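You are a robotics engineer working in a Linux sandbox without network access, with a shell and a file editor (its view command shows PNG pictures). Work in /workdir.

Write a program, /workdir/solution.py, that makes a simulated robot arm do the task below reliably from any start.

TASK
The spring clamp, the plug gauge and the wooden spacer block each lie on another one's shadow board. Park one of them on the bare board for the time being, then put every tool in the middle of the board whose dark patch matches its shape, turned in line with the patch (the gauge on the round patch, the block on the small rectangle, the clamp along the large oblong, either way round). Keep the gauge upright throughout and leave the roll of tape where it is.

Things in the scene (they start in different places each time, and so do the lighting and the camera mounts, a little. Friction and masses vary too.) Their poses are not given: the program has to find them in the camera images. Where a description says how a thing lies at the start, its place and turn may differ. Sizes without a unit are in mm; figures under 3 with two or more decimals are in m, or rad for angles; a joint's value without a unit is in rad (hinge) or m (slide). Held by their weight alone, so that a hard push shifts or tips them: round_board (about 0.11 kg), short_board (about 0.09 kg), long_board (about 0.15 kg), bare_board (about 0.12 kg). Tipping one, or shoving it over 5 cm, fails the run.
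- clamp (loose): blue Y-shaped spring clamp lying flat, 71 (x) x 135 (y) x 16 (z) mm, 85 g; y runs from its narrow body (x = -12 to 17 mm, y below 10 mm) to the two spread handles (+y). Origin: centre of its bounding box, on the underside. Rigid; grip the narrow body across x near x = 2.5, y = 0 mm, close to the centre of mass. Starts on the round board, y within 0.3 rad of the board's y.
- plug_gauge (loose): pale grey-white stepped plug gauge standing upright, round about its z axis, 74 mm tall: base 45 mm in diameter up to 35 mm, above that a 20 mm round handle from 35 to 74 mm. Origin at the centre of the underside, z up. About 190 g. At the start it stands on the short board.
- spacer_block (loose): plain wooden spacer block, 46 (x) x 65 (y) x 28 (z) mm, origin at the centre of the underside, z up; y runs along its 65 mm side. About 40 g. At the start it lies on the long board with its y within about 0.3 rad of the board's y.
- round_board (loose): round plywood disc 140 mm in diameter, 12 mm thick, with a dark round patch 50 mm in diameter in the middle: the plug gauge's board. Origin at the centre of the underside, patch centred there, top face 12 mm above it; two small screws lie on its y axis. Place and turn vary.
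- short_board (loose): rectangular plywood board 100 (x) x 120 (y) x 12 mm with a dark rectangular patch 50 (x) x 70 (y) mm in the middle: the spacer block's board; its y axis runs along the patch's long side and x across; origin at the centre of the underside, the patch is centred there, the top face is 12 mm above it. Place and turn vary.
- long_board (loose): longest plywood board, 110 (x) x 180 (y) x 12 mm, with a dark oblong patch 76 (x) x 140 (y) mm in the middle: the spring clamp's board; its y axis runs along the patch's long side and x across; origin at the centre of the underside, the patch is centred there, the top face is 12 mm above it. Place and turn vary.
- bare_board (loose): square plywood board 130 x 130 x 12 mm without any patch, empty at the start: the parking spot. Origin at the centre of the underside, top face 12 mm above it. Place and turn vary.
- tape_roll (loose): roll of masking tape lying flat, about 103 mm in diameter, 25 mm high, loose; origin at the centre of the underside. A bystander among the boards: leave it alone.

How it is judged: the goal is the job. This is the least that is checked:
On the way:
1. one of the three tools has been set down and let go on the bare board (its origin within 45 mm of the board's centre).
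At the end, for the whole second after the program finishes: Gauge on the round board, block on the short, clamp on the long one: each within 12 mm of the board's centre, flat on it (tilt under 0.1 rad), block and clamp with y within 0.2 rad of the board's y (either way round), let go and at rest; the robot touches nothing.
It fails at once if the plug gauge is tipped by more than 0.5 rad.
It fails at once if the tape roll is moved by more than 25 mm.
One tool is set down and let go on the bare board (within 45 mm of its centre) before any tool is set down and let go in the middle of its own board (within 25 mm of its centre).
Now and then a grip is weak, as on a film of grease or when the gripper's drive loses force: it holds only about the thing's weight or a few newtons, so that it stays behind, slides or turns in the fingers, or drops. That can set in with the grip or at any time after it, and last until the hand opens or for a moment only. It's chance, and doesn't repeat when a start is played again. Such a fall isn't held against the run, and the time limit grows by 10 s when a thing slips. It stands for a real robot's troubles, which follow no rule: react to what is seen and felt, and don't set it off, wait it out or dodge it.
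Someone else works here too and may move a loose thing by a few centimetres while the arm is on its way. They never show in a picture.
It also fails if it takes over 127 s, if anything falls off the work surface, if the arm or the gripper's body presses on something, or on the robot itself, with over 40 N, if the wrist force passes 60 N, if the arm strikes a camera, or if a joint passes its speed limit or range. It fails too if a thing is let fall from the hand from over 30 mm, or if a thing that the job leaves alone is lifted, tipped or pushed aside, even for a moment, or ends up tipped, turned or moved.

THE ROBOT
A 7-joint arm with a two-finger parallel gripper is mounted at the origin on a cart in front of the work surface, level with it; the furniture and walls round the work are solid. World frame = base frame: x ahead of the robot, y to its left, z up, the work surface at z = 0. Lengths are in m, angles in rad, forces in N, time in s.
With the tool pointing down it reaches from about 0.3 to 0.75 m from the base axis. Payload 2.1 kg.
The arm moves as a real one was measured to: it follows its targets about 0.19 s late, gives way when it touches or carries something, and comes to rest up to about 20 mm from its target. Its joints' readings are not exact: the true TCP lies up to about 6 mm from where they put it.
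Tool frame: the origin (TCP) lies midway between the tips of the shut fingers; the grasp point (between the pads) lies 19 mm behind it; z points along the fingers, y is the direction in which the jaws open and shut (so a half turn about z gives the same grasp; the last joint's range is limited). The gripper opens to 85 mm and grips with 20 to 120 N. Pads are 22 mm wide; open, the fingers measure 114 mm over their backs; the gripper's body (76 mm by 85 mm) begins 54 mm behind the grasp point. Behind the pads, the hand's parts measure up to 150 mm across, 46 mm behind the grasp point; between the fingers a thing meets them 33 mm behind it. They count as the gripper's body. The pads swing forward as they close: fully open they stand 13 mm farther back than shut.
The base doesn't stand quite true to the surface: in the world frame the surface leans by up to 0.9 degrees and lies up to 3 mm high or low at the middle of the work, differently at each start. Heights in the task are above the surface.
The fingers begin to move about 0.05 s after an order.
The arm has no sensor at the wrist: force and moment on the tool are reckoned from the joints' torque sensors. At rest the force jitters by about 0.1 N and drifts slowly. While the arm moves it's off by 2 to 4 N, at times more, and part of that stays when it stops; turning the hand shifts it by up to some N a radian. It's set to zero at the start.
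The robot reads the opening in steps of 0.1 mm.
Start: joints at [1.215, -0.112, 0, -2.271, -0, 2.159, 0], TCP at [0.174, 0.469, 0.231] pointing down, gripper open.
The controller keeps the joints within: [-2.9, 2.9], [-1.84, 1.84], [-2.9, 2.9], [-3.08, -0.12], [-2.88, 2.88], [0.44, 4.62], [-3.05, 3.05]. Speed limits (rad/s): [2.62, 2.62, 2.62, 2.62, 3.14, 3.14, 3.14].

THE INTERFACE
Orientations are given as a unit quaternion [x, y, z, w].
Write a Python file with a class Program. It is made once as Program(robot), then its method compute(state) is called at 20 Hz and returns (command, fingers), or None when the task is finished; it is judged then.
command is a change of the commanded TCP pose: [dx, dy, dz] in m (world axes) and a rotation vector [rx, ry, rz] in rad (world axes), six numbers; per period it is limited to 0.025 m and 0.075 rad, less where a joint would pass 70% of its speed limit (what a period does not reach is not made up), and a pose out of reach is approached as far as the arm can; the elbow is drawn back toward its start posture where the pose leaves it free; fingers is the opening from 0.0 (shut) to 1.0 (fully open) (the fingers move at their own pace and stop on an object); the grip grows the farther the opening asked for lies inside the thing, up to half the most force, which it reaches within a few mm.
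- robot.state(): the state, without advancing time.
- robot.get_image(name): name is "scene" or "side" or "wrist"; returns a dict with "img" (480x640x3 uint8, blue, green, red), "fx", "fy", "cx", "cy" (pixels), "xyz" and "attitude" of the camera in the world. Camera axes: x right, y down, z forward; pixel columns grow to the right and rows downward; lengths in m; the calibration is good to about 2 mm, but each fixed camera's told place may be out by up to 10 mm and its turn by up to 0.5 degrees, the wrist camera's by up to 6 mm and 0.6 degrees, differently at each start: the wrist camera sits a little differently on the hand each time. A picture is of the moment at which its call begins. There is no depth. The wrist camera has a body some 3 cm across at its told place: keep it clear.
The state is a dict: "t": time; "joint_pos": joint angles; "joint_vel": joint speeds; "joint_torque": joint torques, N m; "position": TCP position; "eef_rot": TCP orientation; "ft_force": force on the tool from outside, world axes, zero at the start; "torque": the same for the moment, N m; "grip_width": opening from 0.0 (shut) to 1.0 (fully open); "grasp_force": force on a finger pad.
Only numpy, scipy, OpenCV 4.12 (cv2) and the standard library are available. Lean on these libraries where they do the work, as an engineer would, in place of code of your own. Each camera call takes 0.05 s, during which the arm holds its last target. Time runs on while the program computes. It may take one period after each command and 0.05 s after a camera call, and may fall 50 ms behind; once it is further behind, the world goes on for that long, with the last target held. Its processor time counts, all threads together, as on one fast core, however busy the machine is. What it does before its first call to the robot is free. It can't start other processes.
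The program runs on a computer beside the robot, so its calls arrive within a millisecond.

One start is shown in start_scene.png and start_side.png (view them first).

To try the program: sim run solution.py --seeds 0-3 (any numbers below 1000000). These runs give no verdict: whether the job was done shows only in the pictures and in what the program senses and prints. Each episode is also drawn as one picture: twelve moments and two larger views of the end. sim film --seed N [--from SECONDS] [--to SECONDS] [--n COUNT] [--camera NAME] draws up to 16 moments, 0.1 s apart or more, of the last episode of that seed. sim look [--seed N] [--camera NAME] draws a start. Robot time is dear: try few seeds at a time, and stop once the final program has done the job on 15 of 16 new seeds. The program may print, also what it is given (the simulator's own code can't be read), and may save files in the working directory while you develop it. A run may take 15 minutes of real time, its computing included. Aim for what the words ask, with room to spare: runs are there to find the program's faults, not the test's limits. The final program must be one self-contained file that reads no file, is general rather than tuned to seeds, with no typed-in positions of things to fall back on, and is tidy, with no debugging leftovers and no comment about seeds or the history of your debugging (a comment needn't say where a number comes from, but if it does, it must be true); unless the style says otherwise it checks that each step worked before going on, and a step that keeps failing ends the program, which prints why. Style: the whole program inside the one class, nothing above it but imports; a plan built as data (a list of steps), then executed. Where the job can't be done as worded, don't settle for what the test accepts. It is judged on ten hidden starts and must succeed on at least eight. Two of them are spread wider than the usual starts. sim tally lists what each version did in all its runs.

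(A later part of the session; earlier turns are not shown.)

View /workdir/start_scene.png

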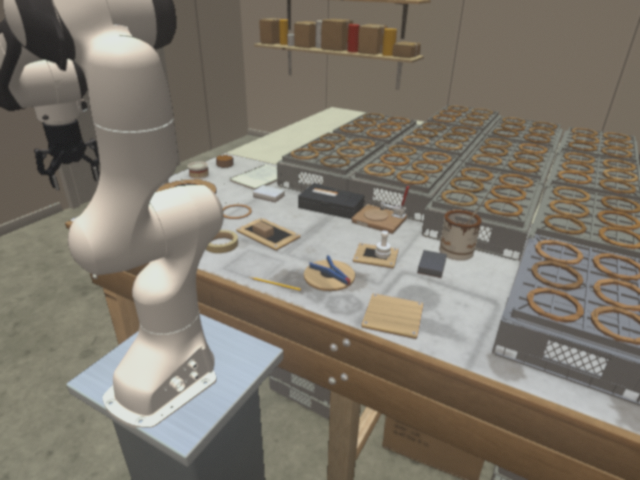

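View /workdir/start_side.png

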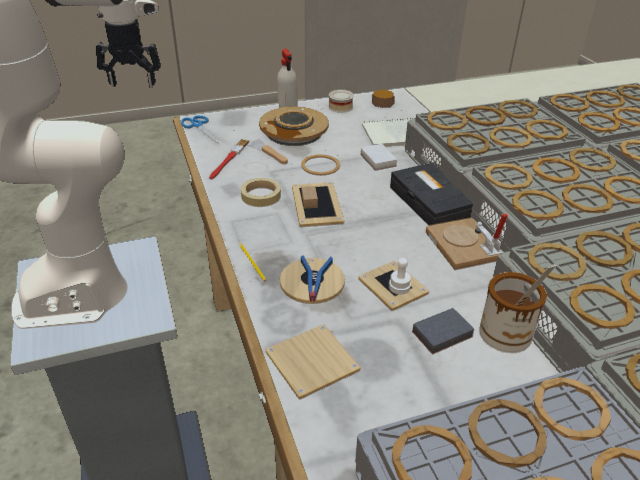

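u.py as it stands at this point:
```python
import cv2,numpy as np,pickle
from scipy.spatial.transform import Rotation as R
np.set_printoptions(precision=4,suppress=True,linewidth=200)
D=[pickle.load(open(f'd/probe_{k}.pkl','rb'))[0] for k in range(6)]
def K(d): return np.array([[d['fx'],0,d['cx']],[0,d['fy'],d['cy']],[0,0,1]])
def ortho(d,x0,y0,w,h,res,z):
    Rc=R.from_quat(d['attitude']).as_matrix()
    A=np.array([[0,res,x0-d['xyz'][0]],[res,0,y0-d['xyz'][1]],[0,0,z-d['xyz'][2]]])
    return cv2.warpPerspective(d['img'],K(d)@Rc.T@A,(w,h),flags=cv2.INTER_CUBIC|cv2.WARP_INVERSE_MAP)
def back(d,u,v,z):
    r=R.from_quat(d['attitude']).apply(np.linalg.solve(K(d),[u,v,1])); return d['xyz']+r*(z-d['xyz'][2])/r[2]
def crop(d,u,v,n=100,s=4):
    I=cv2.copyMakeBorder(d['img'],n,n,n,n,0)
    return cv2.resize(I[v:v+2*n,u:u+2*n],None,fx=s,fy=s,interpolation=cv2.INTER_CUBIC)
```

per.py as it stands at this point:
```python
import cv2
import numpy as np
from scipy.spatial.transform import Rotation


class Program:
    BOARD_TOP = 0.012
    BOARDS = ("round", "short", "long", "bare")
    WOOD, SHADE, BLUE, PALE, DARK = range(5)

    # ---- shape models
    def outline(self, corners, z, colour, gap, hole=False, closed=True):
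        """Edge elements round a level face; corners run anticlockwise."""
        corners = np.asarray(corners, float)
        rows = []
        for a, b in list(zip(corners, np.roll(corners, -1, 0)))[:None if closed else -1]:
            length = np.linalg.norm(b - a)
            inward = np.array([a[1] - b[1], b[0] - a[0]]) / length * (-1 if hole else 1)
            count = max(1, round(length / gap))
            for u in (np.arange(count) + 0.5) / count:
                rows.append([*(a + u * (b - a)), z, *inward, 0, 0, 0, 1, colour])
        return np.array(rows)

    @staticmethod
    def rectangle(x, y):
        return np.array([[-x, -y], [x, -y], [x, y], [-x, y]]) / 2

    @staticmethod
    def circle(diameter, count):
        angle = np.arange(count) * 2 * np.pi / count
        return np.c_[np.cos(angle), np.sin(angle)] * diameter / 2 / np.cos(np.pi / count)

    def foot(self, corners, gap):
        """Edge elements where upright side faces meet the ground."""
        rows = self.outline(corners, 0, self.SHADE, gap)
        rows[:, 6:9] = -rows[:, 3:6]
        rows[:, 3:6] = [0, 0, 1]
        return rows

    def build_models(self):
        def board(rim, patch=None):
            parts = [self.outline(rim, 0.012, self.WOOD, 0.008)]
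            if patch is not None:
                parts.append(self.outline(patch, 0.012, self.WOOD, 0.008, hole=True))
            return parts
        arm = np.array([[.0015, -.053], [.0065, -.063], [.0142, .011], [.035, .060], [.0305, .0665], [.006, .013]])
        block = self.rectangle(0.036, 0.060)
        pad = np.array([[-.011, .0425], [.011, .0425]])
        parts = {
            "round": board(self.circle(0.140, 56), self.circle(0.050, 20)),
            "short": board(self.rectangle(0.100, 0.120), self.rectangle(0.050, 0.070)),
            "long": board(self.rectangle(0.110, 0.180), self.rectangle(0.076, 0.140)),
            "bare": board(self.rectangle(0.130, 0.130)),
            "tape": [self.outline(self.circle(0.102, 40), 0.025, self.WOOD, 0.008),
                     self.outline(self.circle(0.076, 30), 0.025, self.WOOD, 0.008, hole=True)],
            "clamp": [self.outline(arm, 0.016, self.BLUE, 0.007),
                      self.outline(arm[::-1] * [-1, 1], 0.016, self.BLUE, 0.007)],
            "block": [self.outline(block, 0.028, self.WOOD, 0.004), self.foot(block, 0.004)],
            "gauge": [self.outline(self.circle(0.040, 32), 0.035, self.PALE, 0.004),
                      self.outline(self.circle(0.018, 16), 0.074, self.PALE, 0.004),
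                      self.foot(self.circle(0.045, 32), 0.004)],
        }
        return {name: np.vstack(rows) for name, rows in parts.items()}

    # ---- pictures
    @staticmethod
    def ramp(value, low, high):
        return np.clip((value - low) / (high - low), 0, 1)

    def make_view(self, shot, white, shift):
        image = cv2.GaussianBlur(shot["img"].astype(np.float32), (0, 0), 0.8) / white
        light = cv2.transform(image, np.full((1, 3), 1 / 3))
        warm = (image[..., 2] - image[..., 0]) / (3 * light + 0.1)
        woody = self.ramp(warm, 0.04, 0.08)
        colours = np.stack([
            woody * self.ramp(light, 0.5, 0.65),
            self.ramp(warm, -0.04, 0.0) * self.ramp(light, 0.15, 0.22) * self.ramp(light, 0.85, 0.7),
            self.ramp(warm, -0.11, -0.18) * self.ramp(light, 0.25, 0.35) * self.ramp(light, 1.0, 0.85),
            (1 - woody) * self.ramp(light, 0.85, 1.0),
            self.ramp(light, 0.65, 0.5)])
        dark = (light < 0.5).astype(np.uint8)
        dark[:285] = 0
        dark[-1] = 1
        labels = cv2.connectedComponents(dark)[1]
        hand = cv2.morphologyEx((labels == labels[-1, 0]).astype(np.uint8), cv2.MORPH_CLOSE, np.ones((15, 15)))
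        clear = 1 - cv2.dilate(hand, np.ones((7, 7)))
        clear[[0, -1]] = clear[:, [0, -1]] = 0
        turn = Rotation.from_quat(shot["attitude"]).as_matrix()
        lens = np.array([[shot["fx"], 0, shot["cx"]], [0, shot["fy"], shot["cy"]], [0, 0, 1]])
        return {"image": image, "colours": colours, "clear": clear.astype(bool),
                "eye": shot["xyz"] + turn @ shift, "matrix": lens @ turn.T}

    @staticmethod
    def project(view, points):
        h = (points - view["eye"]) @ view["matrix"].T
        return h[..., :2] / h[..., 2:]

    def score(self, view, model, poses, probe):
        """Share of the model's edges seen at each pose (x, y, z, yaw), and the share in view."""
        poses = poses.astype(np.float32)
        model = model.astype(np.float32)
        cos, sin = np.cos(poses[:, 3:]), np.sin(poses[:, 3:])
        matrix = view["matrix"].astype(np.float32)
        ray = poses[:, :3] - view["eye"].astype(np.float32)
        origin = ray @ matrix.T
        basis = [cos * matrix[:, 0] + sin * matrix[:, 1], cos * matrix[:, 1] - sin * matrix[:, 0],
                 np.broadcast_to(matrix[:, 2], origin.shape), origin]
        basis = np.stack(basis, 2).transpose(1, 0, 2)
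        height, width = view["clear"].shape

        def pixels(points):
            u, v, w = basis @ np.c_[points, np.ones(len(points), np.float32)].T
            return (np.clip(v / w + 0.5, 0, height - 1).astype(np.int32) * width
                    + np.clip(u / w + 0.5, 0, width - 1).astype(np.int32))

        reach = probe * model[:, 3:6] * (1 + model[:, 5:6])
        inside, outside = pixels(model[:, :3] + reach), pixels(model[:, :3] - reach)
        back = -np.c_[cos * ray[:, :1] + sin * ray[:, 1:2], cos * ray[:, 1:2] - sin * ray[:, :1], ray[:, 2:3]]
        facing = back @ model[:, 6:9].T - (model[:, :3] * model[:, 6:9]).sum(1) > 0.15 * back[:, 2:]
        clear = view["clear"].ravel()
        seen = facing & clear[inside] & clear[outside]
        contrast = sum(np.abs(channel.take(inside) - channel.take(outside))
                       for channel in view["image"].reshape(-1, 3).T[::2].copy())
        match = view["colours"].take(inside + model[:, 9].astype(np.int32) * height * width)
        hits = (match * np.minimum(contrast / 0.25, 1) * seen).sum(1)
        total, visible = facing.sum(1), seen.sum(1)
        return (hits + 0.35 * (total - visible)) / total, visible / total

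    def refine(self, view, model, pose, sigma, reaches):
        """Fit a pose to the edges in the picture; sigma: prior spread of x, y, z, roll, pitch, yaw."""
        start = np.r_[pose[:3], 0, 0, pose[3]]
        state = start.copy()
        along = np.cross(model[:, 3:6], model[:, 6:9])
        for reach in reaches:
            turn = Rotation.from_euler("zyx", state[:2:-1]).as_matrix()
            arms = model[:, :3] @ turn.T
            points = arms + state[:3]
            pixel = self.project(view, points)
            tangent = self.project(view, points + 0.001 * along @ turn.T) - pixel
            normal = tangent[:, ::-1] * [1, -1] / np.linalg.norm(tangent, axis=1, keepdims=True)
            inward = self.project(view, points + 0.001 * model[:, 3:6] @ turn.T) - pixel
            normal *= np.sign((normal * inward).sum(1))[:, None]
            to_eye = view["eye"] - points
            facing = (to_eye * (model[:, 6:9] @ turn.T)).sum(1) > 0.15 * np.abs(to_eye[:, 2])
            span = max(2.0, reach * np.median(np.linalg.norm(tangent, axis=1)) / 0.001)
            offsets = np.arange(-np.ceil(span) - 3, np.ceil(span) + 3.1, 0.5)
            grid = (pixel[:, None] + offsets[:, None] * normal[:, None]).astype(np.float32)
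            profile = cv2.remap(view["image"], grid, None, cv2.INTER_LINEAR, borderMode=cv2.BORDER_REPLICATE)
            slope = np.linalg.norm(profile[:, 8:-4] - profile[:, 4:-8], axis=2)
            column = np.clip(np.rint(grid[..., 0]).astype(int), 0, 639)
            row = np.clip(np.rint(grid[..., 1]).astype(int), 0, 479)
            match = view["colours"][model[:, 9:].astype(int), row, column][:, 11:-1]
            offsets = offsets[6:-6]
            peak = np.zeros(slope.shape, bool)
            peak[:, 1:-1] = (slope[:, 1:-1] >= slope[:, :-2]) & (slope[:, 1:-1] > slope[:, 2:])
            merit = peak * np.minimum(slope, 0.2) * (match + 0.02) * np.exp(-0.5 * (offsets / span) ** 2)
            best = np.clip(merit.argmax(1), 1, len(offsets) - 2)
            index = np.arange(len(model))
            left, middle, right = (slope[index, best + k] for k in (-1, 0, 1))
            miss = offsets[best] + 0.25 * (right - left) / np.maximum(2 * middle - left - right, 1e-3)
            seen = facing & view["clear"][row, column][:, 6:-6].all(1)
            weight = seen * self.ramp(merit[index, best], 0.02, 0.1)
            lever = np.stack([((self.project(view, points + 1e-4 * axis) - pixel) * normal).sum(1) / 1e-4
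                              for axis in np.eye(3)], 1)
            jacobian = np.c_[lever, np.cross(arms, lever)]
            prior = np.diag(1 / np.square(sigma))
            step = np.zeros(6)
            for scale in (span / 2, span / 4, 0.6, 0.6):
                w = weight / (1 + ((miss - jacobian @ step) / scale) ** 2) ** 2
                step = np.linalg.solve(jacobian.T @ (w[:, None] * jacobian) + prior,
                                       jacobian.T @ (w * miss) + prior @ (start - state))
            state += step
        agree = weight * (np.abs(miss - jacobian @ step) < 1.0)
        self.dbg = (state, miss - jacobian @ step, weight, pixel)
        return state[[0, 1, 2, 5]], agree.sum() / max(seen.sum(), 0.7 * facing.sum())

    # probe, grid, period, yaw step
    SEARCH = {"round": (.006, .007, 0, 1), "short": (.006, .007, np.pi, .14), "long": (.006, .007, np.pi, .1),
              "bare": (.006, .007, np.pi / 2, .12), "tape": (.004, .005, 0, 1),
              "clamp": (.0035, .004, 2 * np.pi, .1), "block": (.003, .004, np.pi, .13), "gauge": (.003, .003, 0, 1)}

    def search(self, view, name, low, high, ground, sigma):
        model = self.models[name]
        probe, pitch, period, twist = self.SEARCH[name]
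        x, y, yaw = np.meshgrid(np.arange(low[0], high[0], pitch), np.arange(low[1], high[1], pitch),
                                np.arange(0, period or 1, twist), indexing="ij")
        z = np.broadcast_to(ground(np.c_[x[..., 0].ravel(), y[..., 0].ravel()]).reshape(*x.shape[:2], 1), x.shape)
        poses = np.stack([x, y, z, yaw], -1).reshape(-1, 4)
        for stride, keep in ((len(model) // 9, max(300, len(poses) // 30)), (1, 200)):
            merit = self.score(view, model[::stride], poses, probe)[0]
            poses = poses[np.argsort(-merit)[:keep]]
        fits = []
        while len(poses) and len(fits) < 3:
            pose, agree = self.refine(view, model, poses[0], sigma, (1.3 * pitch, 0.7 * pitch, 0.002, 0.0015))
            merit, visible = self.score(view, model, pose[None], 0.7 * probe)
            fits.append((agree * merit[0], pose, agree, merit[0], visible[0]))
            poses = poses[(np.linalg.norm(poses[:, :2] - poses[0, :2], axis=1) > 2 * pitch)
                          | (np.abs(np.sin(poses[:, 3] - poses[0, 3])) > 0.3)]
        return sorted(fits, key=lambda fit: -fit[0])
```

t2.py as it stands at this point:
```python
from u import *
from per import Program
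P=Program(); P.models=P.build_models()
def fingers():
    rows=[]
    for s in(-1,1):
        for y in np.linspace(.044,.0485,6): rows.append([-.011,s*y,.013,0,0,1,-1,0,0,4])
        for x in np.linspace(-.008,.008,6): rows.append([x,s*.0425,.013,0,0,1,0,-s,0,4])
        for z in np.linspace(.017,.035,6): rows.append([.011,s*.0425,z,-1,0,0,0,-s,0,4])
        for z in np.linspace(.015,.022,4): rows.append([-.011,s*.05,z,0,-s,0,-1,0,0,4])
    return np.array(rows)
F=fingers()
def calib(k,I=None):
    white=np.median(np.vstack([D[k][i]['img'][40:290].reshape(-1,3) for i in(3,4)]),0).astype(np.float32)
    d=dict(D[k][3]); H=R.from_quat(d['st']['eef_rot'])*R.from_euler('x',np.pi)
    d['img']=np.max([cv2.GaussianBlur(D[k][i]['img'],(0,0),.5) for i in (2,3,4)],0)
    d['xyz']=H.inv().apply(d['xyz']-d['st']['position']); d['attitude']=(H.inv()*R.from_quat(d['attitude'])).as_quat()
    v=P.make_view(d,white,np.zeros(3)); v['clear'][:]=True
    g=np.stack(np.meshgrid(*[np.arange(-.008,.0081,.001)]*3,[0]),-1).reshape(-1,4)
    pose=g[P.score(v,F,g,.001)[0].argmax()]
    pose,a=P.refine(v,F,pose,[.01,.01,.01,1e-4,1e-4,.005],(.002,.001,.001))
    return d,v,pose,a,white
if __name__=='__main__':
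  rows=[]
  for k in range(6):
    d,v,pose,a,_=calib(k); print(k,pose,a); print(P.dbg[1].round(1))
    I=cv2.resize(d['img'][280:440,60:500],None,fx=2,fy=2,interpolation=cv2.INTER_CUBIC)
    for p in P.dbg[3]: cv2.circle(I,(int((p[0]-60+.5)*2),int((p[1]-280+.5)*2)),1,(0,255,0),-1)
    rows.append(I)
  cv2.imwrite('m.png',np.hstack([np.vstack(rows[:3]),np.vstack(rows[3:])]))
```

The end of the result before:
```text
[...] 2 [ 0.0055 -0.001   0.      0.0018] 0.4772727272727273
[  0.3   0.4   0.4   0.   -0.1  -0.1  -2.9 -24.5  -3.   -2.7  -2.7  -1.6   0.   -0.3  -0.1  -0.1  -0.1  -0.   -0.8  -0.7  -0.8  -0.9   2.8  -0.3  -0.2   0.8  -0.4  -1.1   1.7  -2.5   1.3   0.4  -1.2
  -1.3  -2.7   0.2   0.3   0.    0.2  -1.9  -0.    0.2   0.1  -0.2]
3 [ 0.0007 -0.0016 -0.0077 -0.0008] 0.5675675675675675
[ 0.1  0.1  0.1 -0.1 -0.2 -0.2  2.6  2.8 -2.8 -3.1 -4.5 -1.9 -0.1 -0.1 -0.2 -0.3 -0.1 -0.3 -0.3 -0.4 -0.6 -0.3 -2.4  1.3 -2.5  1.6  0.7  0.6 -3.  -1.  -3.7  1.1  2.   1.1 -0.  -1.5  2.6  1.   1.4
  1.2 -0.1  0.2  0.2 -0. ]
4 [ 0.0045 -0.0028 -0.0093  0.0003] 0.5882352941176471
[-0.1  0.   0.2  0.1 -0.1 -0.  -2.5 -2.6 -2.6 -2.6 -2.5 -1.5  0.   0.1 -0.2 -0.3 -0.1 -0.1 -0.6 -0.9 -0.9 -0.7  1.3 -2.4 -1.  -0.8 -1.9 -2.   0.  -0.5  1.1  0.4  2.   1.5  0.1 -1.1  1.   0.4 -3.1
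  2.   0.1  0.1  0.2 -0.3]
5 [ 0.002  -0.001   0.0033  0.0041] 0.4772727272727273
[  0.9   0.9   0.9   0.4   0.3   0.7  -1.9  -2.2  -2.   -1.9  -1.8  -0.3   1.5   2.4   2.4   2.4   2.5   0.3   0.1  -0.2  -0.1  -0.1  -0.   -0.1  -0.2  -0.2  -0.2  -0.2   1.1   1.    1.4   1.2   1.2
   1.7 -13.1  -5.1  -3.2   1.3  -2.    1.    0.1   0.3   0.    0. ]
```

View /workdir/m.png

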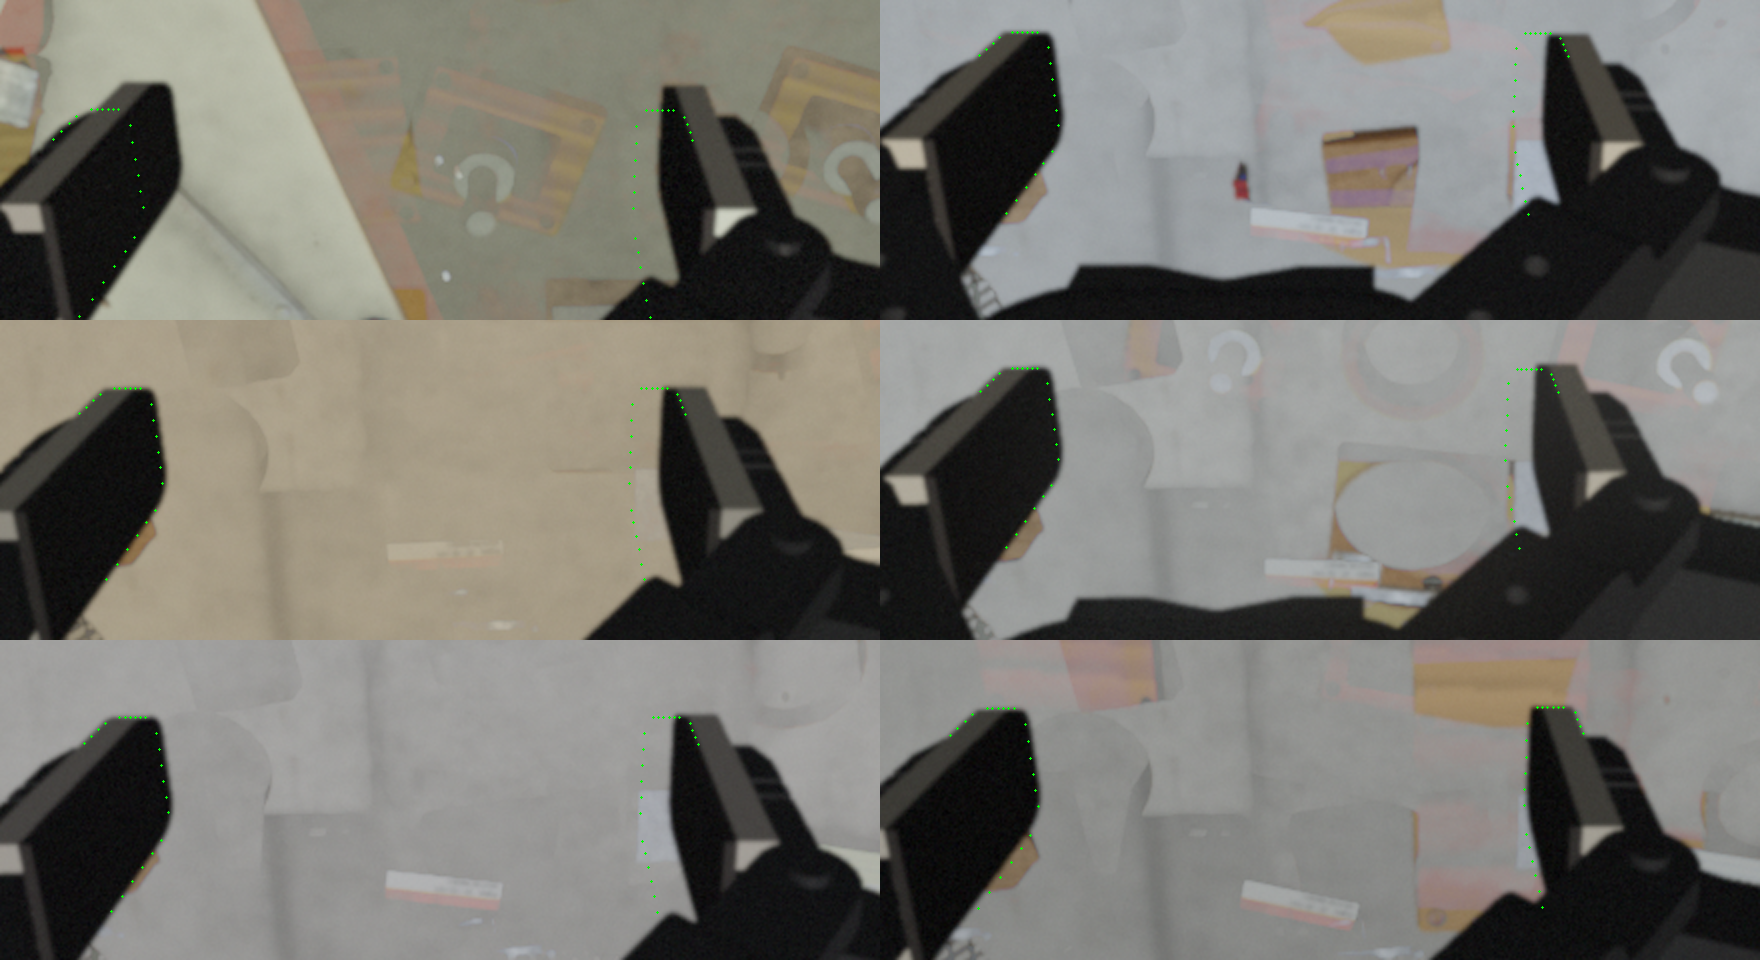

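```bash
cd /workdir; sed -i 's/> 0.15 \* back/> 0.08 * back/; s/> 0.15 \* np.abs/> 0.08 * np.abs/' per.py; sed -i 's/np.arange(-.008,.0081,.001)/np.arange(-.010,.0101,.001)/; s/for i in (2,3,4)\]/for i in ((2,3,4) if k else (3,4,5))]/' t2.py; python3 t2.py
```

View /workdir/m.png

```text
0 [ 0.0058  0.0019  0.0019 -0.0033] 0.5454545454545454
[-0.1 -0.   0.  -0.1 -0.1 -0.1 -2.4 -2.3 -2.2 -2.2 -2.1 -0.2  4.4  2.6  2.6  0.9  0.1 -3.1  0.1 -0.1 -0.1 -0.2  0.4  0.3 -0.2 -0.1  0.2  0.4 -0.1 -0.1  0.2 -0.1  0.2  0.8  1.7  1.8  1.6  1.8  1.8
 -0.1  1.1  1.4  1.2  1.2]
1 [0.001  0.001  0.0053 0.0029] 0.6136363636363636
[ 0.1  0.2  0.2  0.   0.1  0.1 -2.4 -2.3 -2.2 -2.1 -1.8 -0.1  2.5  2.5  2.6  2.6 -1.5 -1.4 -0.2 -0.2  0.   0.   0.3  0.  -0.4 -0.4 -0.4 -0.4  0.3 -0.   0.1 -0.   0.1  0.7  2.1  2.3  2.2  2.2  2.5
 -1.9  1.   0.7  0.9  0.5]
2 [0.0016 0.0026 0.0069 0.004 ] 0.6136363636363636
[ 0.9  1.   1.   0.3  0.2  0.2 -2.1 -2.2 -2.  -1.9 -1.7 -0.1  2.5  2.5  2.5  2.4  2.7  1.8 -0.1  0.  -0.1 -0.1 -0.  -0.1 -0.3 -0.3 -0.4 -0.4  0.1  0.4  0.   0.3  0.2  1.2  2.5  2.4  2.4 -0.6 -5.7
 -0.9  0.8  0.7  0.9  0.5]
3 [-0.0029  0.0023  0.0001 -0.002 ] 0.5227272727272727
[ 0.1  0.1  0.1 -0.1 -0.2 -0.2 -2.4 -2.3 -2.3 -2.2 -2.1 -0.1  2.1  2.6 -2.3 -1.5  0.9  7.8  0.  -0.  -0.2 -0.   0.3  0.2  0.  -0.  -0.  -0.   0.1 -0.1  0.  -0.1  0.1  0.6  2.   1.9  2.   2.1 -1.8
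  0.2  1.2  1.   1.2  1.1]
4 [ 0.0005  0.001  -0.0021  0.0053] 0.5681818181818182
[ 0.7  0.9  1.   0.9  0.6  0.6 -1.7 -1.6 -1.6 -1.7 -1.6  0.   2.3  2.5  2.3  2.4  2.5  2.5  0.  -0.1 -0.1  0.  -0.2 -0.2 -0.3 -0.2 -0.2 -0.2 -0.1  0.2 -0.2 -0.   0.3  0.7  1.7  2.   2.3  2.2  1.7
  1.3  1.1  1.2  0.9  0.7]
5 [ 0.0017 -0.0007  0.004   0.0052] 0.5236493867590004
[ 0.4  0.5  0.6  0.2  0.2  0.3 -2.  -2.3 -2.3 -2.1 -2.  -0.2  2.1  2.5  2.6  1.5  2.8 -1.5  0.  -0.1 -0.  -0.2 -0.  -0.1 -0.2 -0.2 -0.2 -0.2 -0.2 -0.1  0.2  0.1 -0.   0.7  1.8  1.6  1.9  1.8  1.5
 -0.9  1.5  1.3  1.5  1. ]
```

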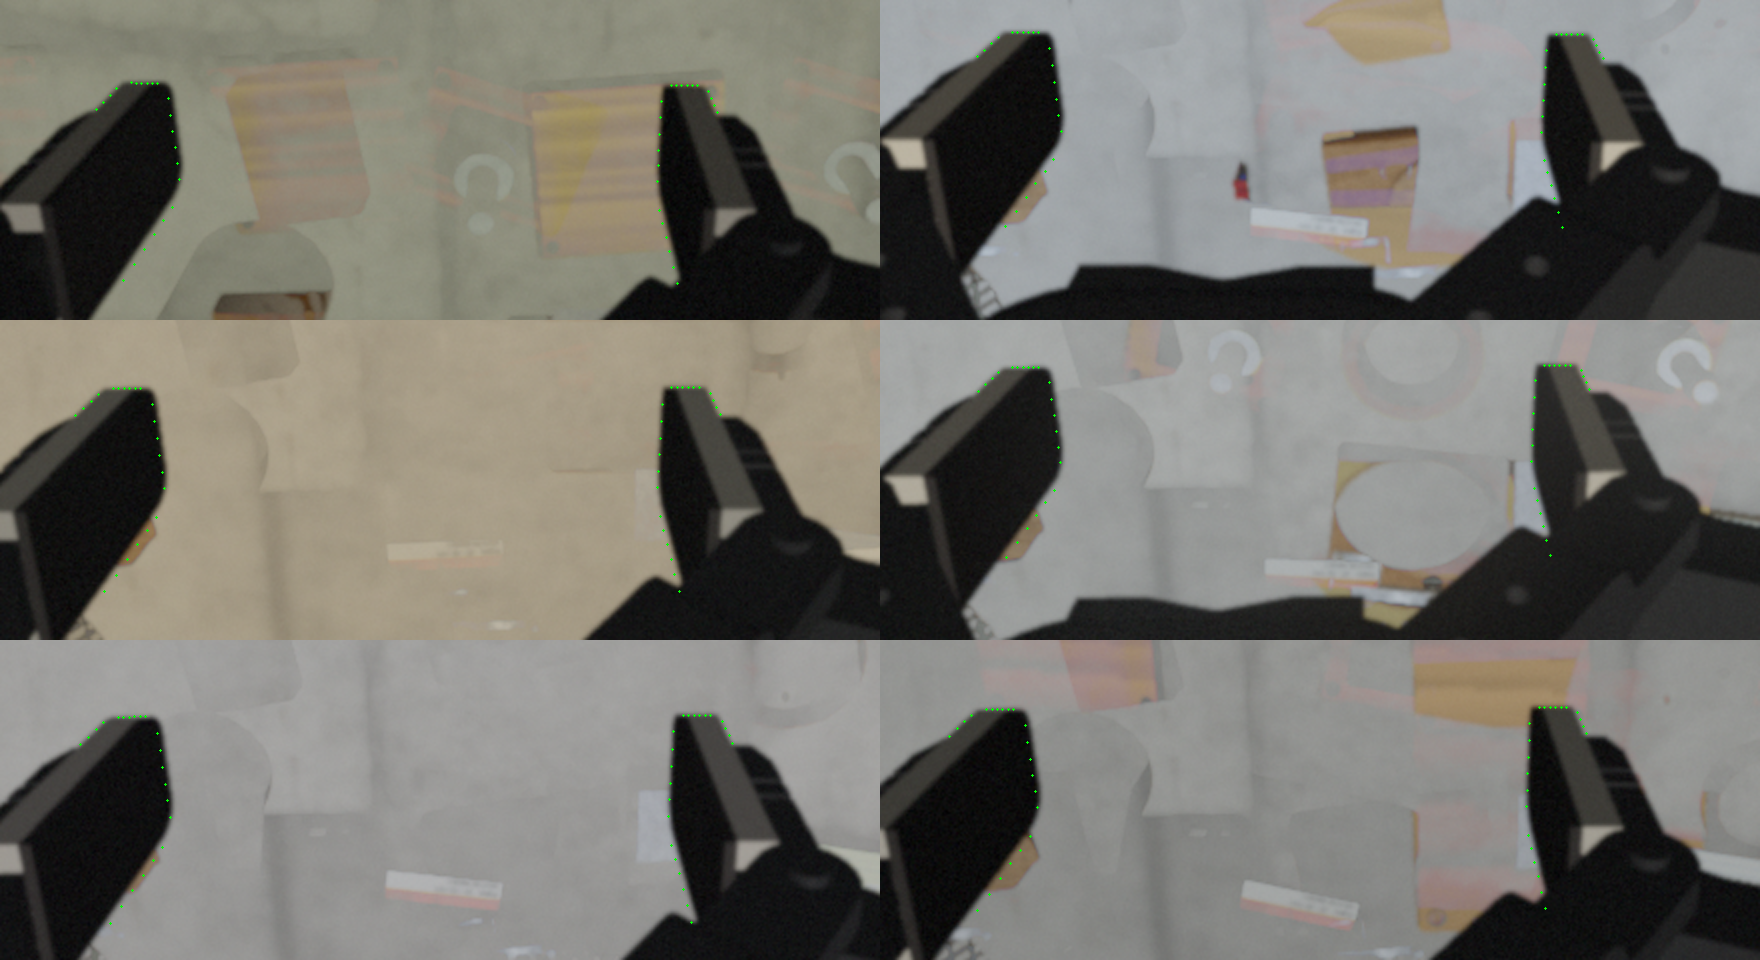

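```bash
cd /workdir; cat > t3.py <<'E'
from t2 import *
from scipy.optimize import least_squares
data=[]
for k in range(6):
    d,v,pose,a,_=calib(k)
    L=v['image'].mean(2); pix=P.dbg[3]
    pts=F[:,:3]+pose[:3]; al=np.cross(F[:,3:6],F[:,6:9])
    t=P.project(v,pts+.001*al)-P.project(v,pts); n=t[:,::-1]*[1,-1]/np.linalg.norm(t,axis=1,keepdims=True)
    o=np.arange(-6,6.01,.1); g=(pix[:,None]+o[:,None]*n[:,None]).astype(np.float32)
    pr=cv2.remap(L,g,None,cv2.INTER_CUBIC); s=np.abs(pr[:,20:]-pr[:,:-20]); s=cv2.GaussianBlur(s,(15,1),3); b=s.argmax(1)
    data.append((v,pix+o[10:-10][b][:,None]*n,n,s.max(1)>.12,pose))
def geom(g):
    xf,yo,zi,tilt,xn=g; G=F[:,:3].copy()
    for j in(0,22):
        s=np.sign(G[j,1]); G[j+12:j+18,0]=xf; G[j+18:j+22,1]=s*yo; G[j+6:j+12,2]=zi
        G[j:j+22,1]+=s*tilt*(G[j:j+22,2]-.013)
    return G
def res(x,free):
    g=np.where(free,x[:5],g0); G=geom(g); r=[]
    for k,(v,e,n,ok,_) in enumerate(data):
        q=x[5+6*k:11+6*k]; pts=R.from_rotvec(q[3:]).apply(G-v['eye'])+v['eye']+q[:3]
        r+=[(((P.project(v,pts)-e)*n).sum(1)*ok)/.2,q[3:]/.005]
    return np.concatenate(r)
g0=np.array([.011,.05,.013,0,0])
for free in ([1,1,0,0,0],[0,1,0,1,0],[1,1,0,1,0],[1,1,1,0,0]):
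    x0=np.r_[g0,np.concatenate([np.r_[d[4][:3],0,0,0] for d in data])]
    s=least_squares(res,x0,args=(free,),loss='soft_l1',x_scale=.001); print(free,s.cost,np.where(free,s.x[:5],g0).round(5)*1000); print(s.x[5:].reshape(6,6)*1000)
    print((res(s.x,free).reshape(6,-1)[:,:44]*.2).mean(0).round(1))
E
python3 t3.py
```

```text
[1, 1, 0, 0, 0] 415.175699224142 [ 8.77 49.79 13.    0.    0.  ]
[[ 6.1941  1.3009  0.9182  6.575  -1.1007 -1.6418]
 [ 0.8447  1.9726  3.725  -5.6588 -5.155   0.8852]
 [ 1.3168  3.3004  5.4854 -5.1209 -5.461   3.8666]
 [-2.2605  2.7048 -0.9875  0.2638  0.4156 -2.7016]
 [ 0.4782  0.8338 -3.283  -2.36   -2.7741  8.103 ]
 [ 1.4185 -1.9771  2.8596  4.9797 -4.2334  9.7475]]
[-0.2 -0.3 -0.3 -0.   0.   0.   0.2  0.2  0.3  0.2  0.1 -1.8 -0.1  0.   0.1  0.1  0.1 -0.   2.1  2.2  2.2  2.2 -0.2 -0.1  0.1  0.1  0.1  0.   0.   0.   0.   0.  -0.1 -0.7 -0.2 -0.1 -0.1 -0.1 -0.
  1.  -0.5 -0.5 -0.4 -0.1]
[0, 1, 0, 1, 0] 660.0893156743084 [11.   49.51 13.   58.93  0.  ]
[[ 6.1695 -3.0876  2.8833 30.7286  5.3279 10.8567]
 [ 0.9147 -1.3795  5.4884 12.8817  0.8504  9.6032]
 [ 1.8058 -1.0004  7.8979 18.3629  5.2964 15.6835]
 [-2.8288  0.8173  0.0165 10.896  -0.0574  1.3719]
 [ 0.2016 -1.5908 -1.8728 11.152  -0.2682 13.8878]
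 [ 1.3306 -6.3969  4.9751 29.6491  1.8929 21.8132]]
[-0.4 -0.4 -0.4 -0.2 -0.1 -0.1  1.6  1.5  1.5  1.3  1.  -0.9 -2.5 -1.8 -1.1 -0.5  0.3  0.8  1.3  1.   0.7  0.2 -0.2 -0.1  0.1  0.1  0.1  0.  -0.1 -0.1  0.   0.1  0.1 -0.5 -1.2 -0.8 -0.4 -0.   0.2
  1.3 -0.  -0.3 -0.4 -0.4]
[1, 1, 0, 1, 0] 413.55637034598533 [ 8.85 49.77 13.    3.81  0.  ]
[[ 6.3893  1.1902  1.0564  7.178   0.5418 -1.3532]
 [ 1.1416  1.8037  3.9496 -4.7035 -2.6145  1.3103]
 [ 1.6787  3.1049  5.7573 -4.0249 -2.3665  4.3867]
 [-2.091   2.674  -0.8784  0.4563  1.805  -2.7089]
 [ 0.6621  0.794  -3.1587 -2.1371 -1.2494  8.1497]
 [ 1.7115 -2.1765  3.098   6.1043 -1.673  10.2748]]
[-0.2 -0.3 -0.3 -0.   0.   0.   0.2  0.3  0.3  0.2  0.  -1.8 -0.2 -0.   0.   0.1  0.2  0.   2.1  2.1  2.2  2.1 -0.2 -0.1  0.1  0.1  0.1  0.   0.   0.   0.  -0.  -0.1 -0.7 -0.2 -0.1 -0.1 -0.1  0.
  1.1 -0.4 -0.4 -0.3 -0.1]
[1, 1, 1, 0, 0] 151.17404691834093 [10.67 48.77  9.16  0.    0.  ]
[[ 4.524   1.7051  4.7004  4.0426  0.9718 -2.2847]
 [-0.8653  1.8824  7.6302 -5.0718 -3.4811  1.3908]
 [-0.295   2.8977  9.5175 -2.8456 -2.5529  5.2513]
 [-4.6719  2.6328  2.5077  0.5442 -4.6314 -1.9806]
 [-1.6429  0.8431  0.4196 -2.2004 -4.9605  8.0104]
 [-0.551  -1.8205  6.5393  4.0039 -4.8715  9.5681]]
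[-0.1 -0.2 -0.2  0.1  0.1  0.1  0.1  0.1  0.1  0.1 -0.1 -1.9 -0.1 -0.   0.   0.   0.1 -0.1 -0.   0.   0.1 -0.  -0.2 -0.1  0.1  0.1  0.1  0.   0.   0.   0.   0.  -0.  -0.7 -0.   0.   0.  -0.   0.1
  1.1 -0.1 -0.1 -0.   0.2]
```

```bash
cd /workdir; mkdir -p lk; for s in $(seq 100 139); do f=$(sim look --seed $s --camera side | awk '{print $2}'); mv $f lk/$s.png; done; python3 -c "
import cv2,numpy as np
I=[cv2.imread(f'lk/{i}.png')[140:440,160:500] for i in range(100,140)]
cv2.imwrite('m.png',np.vstack([np.hstack(I[i:i+6]) for i in range(0,36,6)]))"
```

View /workdir/m.png

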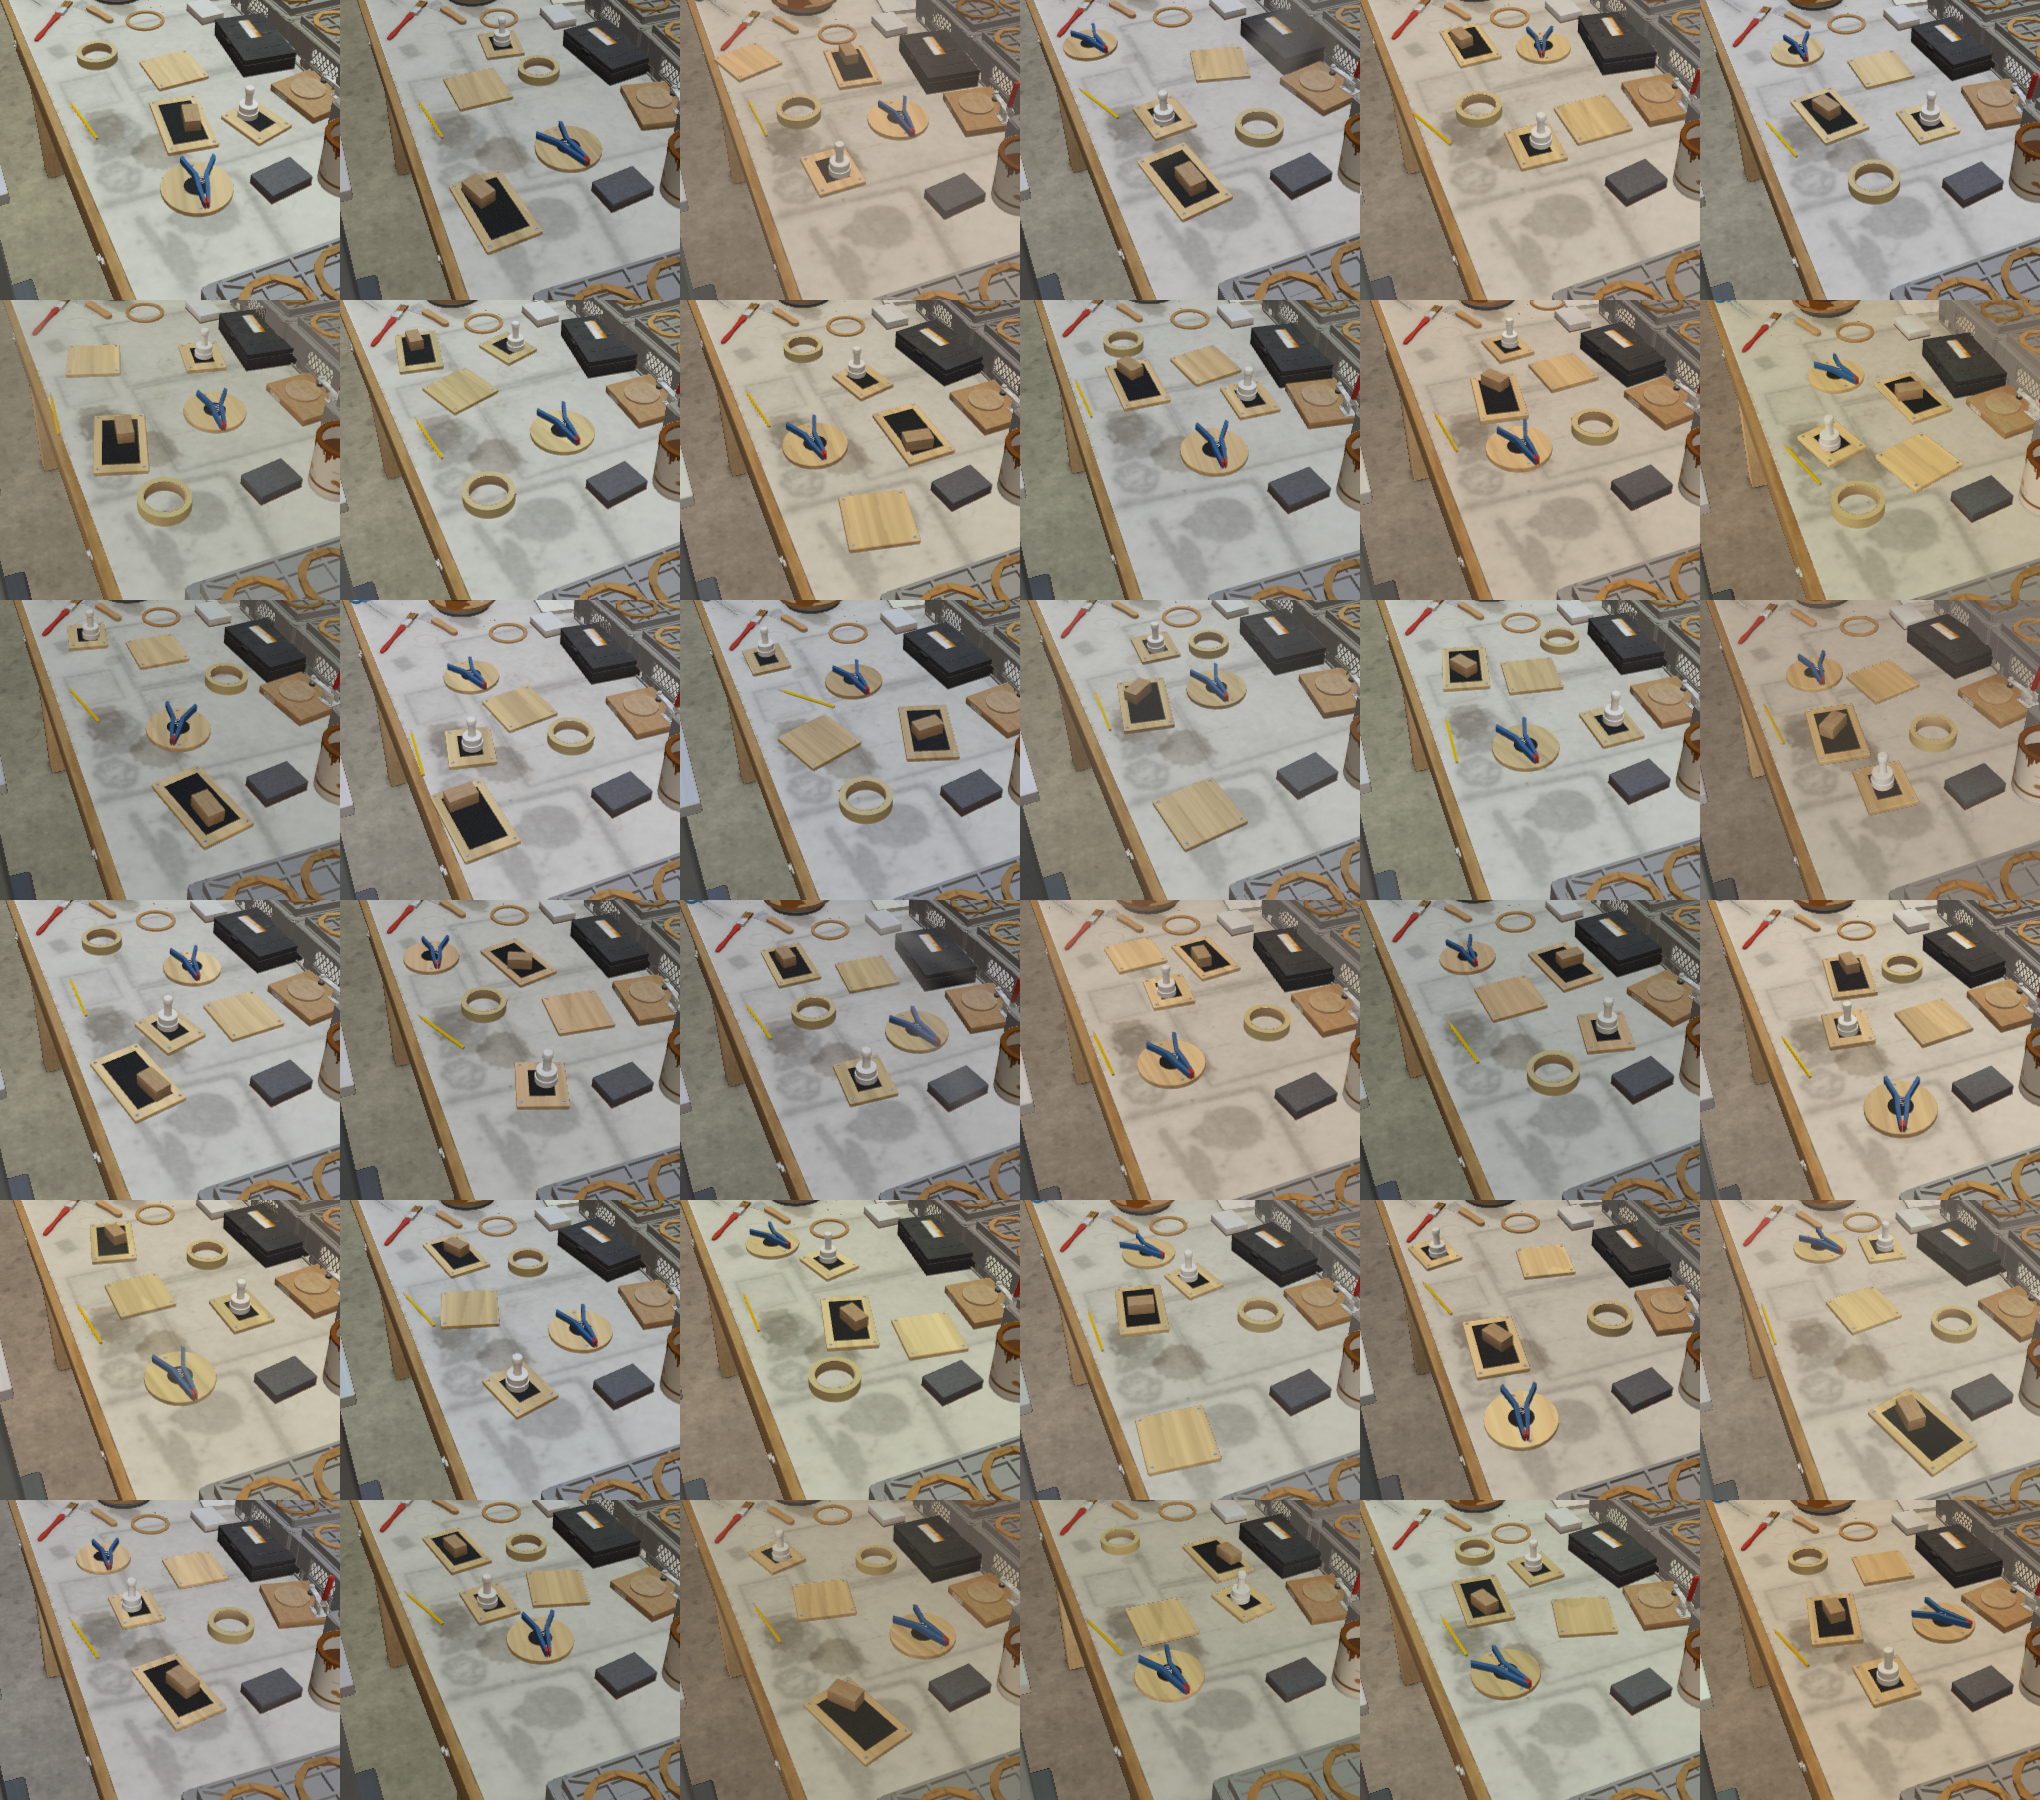

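```bash
cd /workdir; for s in $(seq 140 189); do f=$(sim look --seed $s --camera side | awk '{print $2}'); mv $f lk/$s.png; done; cat > t4.py <<'E'
from u import *
from per import Program
P=Program(); P.models=P.build_models()
ref=D[3][0]; sift=cv2.SIFT_create(contrastThreshold=.01)
g=lambda I:cv2.createCLAHE(3).apply(cv2.cvtColor(I,cv2.COLOR_BGR2GRAY))
k0,d0=sift.detectAndCompute(g(ref['img']),None)
out=[]
for s in range(100,190):
    I=cv2.imread(f'lk/{s}.png'); k1,d1=sift.detectAndCompute(g(I),None)
    m=[a for a,b in cv2.BFMatcher().knnMatch(d0,d1,2) if a.distance<.8*b.distance]
    X=np.array([back(ref,*k0[a.queryIdx].pt,0) for a in m]); U=np.array([k1[a.trainIdx].pt for a in m])
    ok=(X[:,0]>.27)&(X[:,0]<.85)&(X[:,1]>-.5)&(X[:,1]<.75)
    Rc=R.from_quat(ref['attitude']).inv()
    r,rv,tv,inl=cv2.solvePnPRansac(X[ok],U[ok],K(ref),None,Rc.as_rotvec().reshape(3,1),(-Rc.apply(ref['xyz'])).reshape(3,1),True,reprojectionError=2)
    Rc=R.from_rotvec(rv.ravel()).inv(); d=dict(ref,img=I,attitude=Rc.as_quat(),xyz=-Rc.apply(tv.ravel()))
    v=P.make_view(d,np.median(I[200:400,250:420].reshape(-1,3),0).astype(np.float32),np.zeros(3)); v['clear'][1:-1,1:-1]=True
    b=P.search(v,'long',(.3,-.45),(.72,.42),lambda p:np.zeros(len(p)),[1,1,.005,.01,.01,1])[0]
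    f=P.search(v,'block',b[1][:2]-.08,b[1][:2]+.08,lambda p:np.full(len(p),.012+b[1][2]),[1,1,.001,.01,.01,1])[0]
    rel=(f[1][3]-b[1][3]+np.pi/2)%np.pi-np.pi/2
    if b[0]>.4 and f[0]>.4: out.append(rel)
print(len(out),np.sort(out).round(2))
E
python3 t4.py
```

```text
87 [-1.56 -1.4  -1.17 -1.09 -1.05 -1.04 -0.95 -0.81 -0.77 -0.75 -0.7  -0.58 -0.55 -0.44 -0.44 -0.33 -0.31 -0.31 -0.27 -0.22 -0.13 -0.1  -0.09 -0.08 -0.08 -0.05 -0.04 -0.02 -0.01 -0.01  0.01  0.03  0.03
  0.04  0.05  0.08  0.08  0.08  0.09  0.09  0.09  0.09  0.09  0.11  0.12  0.13  0.13  0.17  0.17  0.18  0.18  0.19  0.22  0.22  0.24  0.25  0.26  0.3   0.34  0.34  0.35  0.36  0.36  0.37  0.38  0.39
  0.41  0.43  0.43  0.51  0.57  0.57  0.65  0.68  0.7   0.71  0.73  0.92  0.94  1.23  1.37  1.37  1.39  1.46  1.5   1.53  1.54]
```

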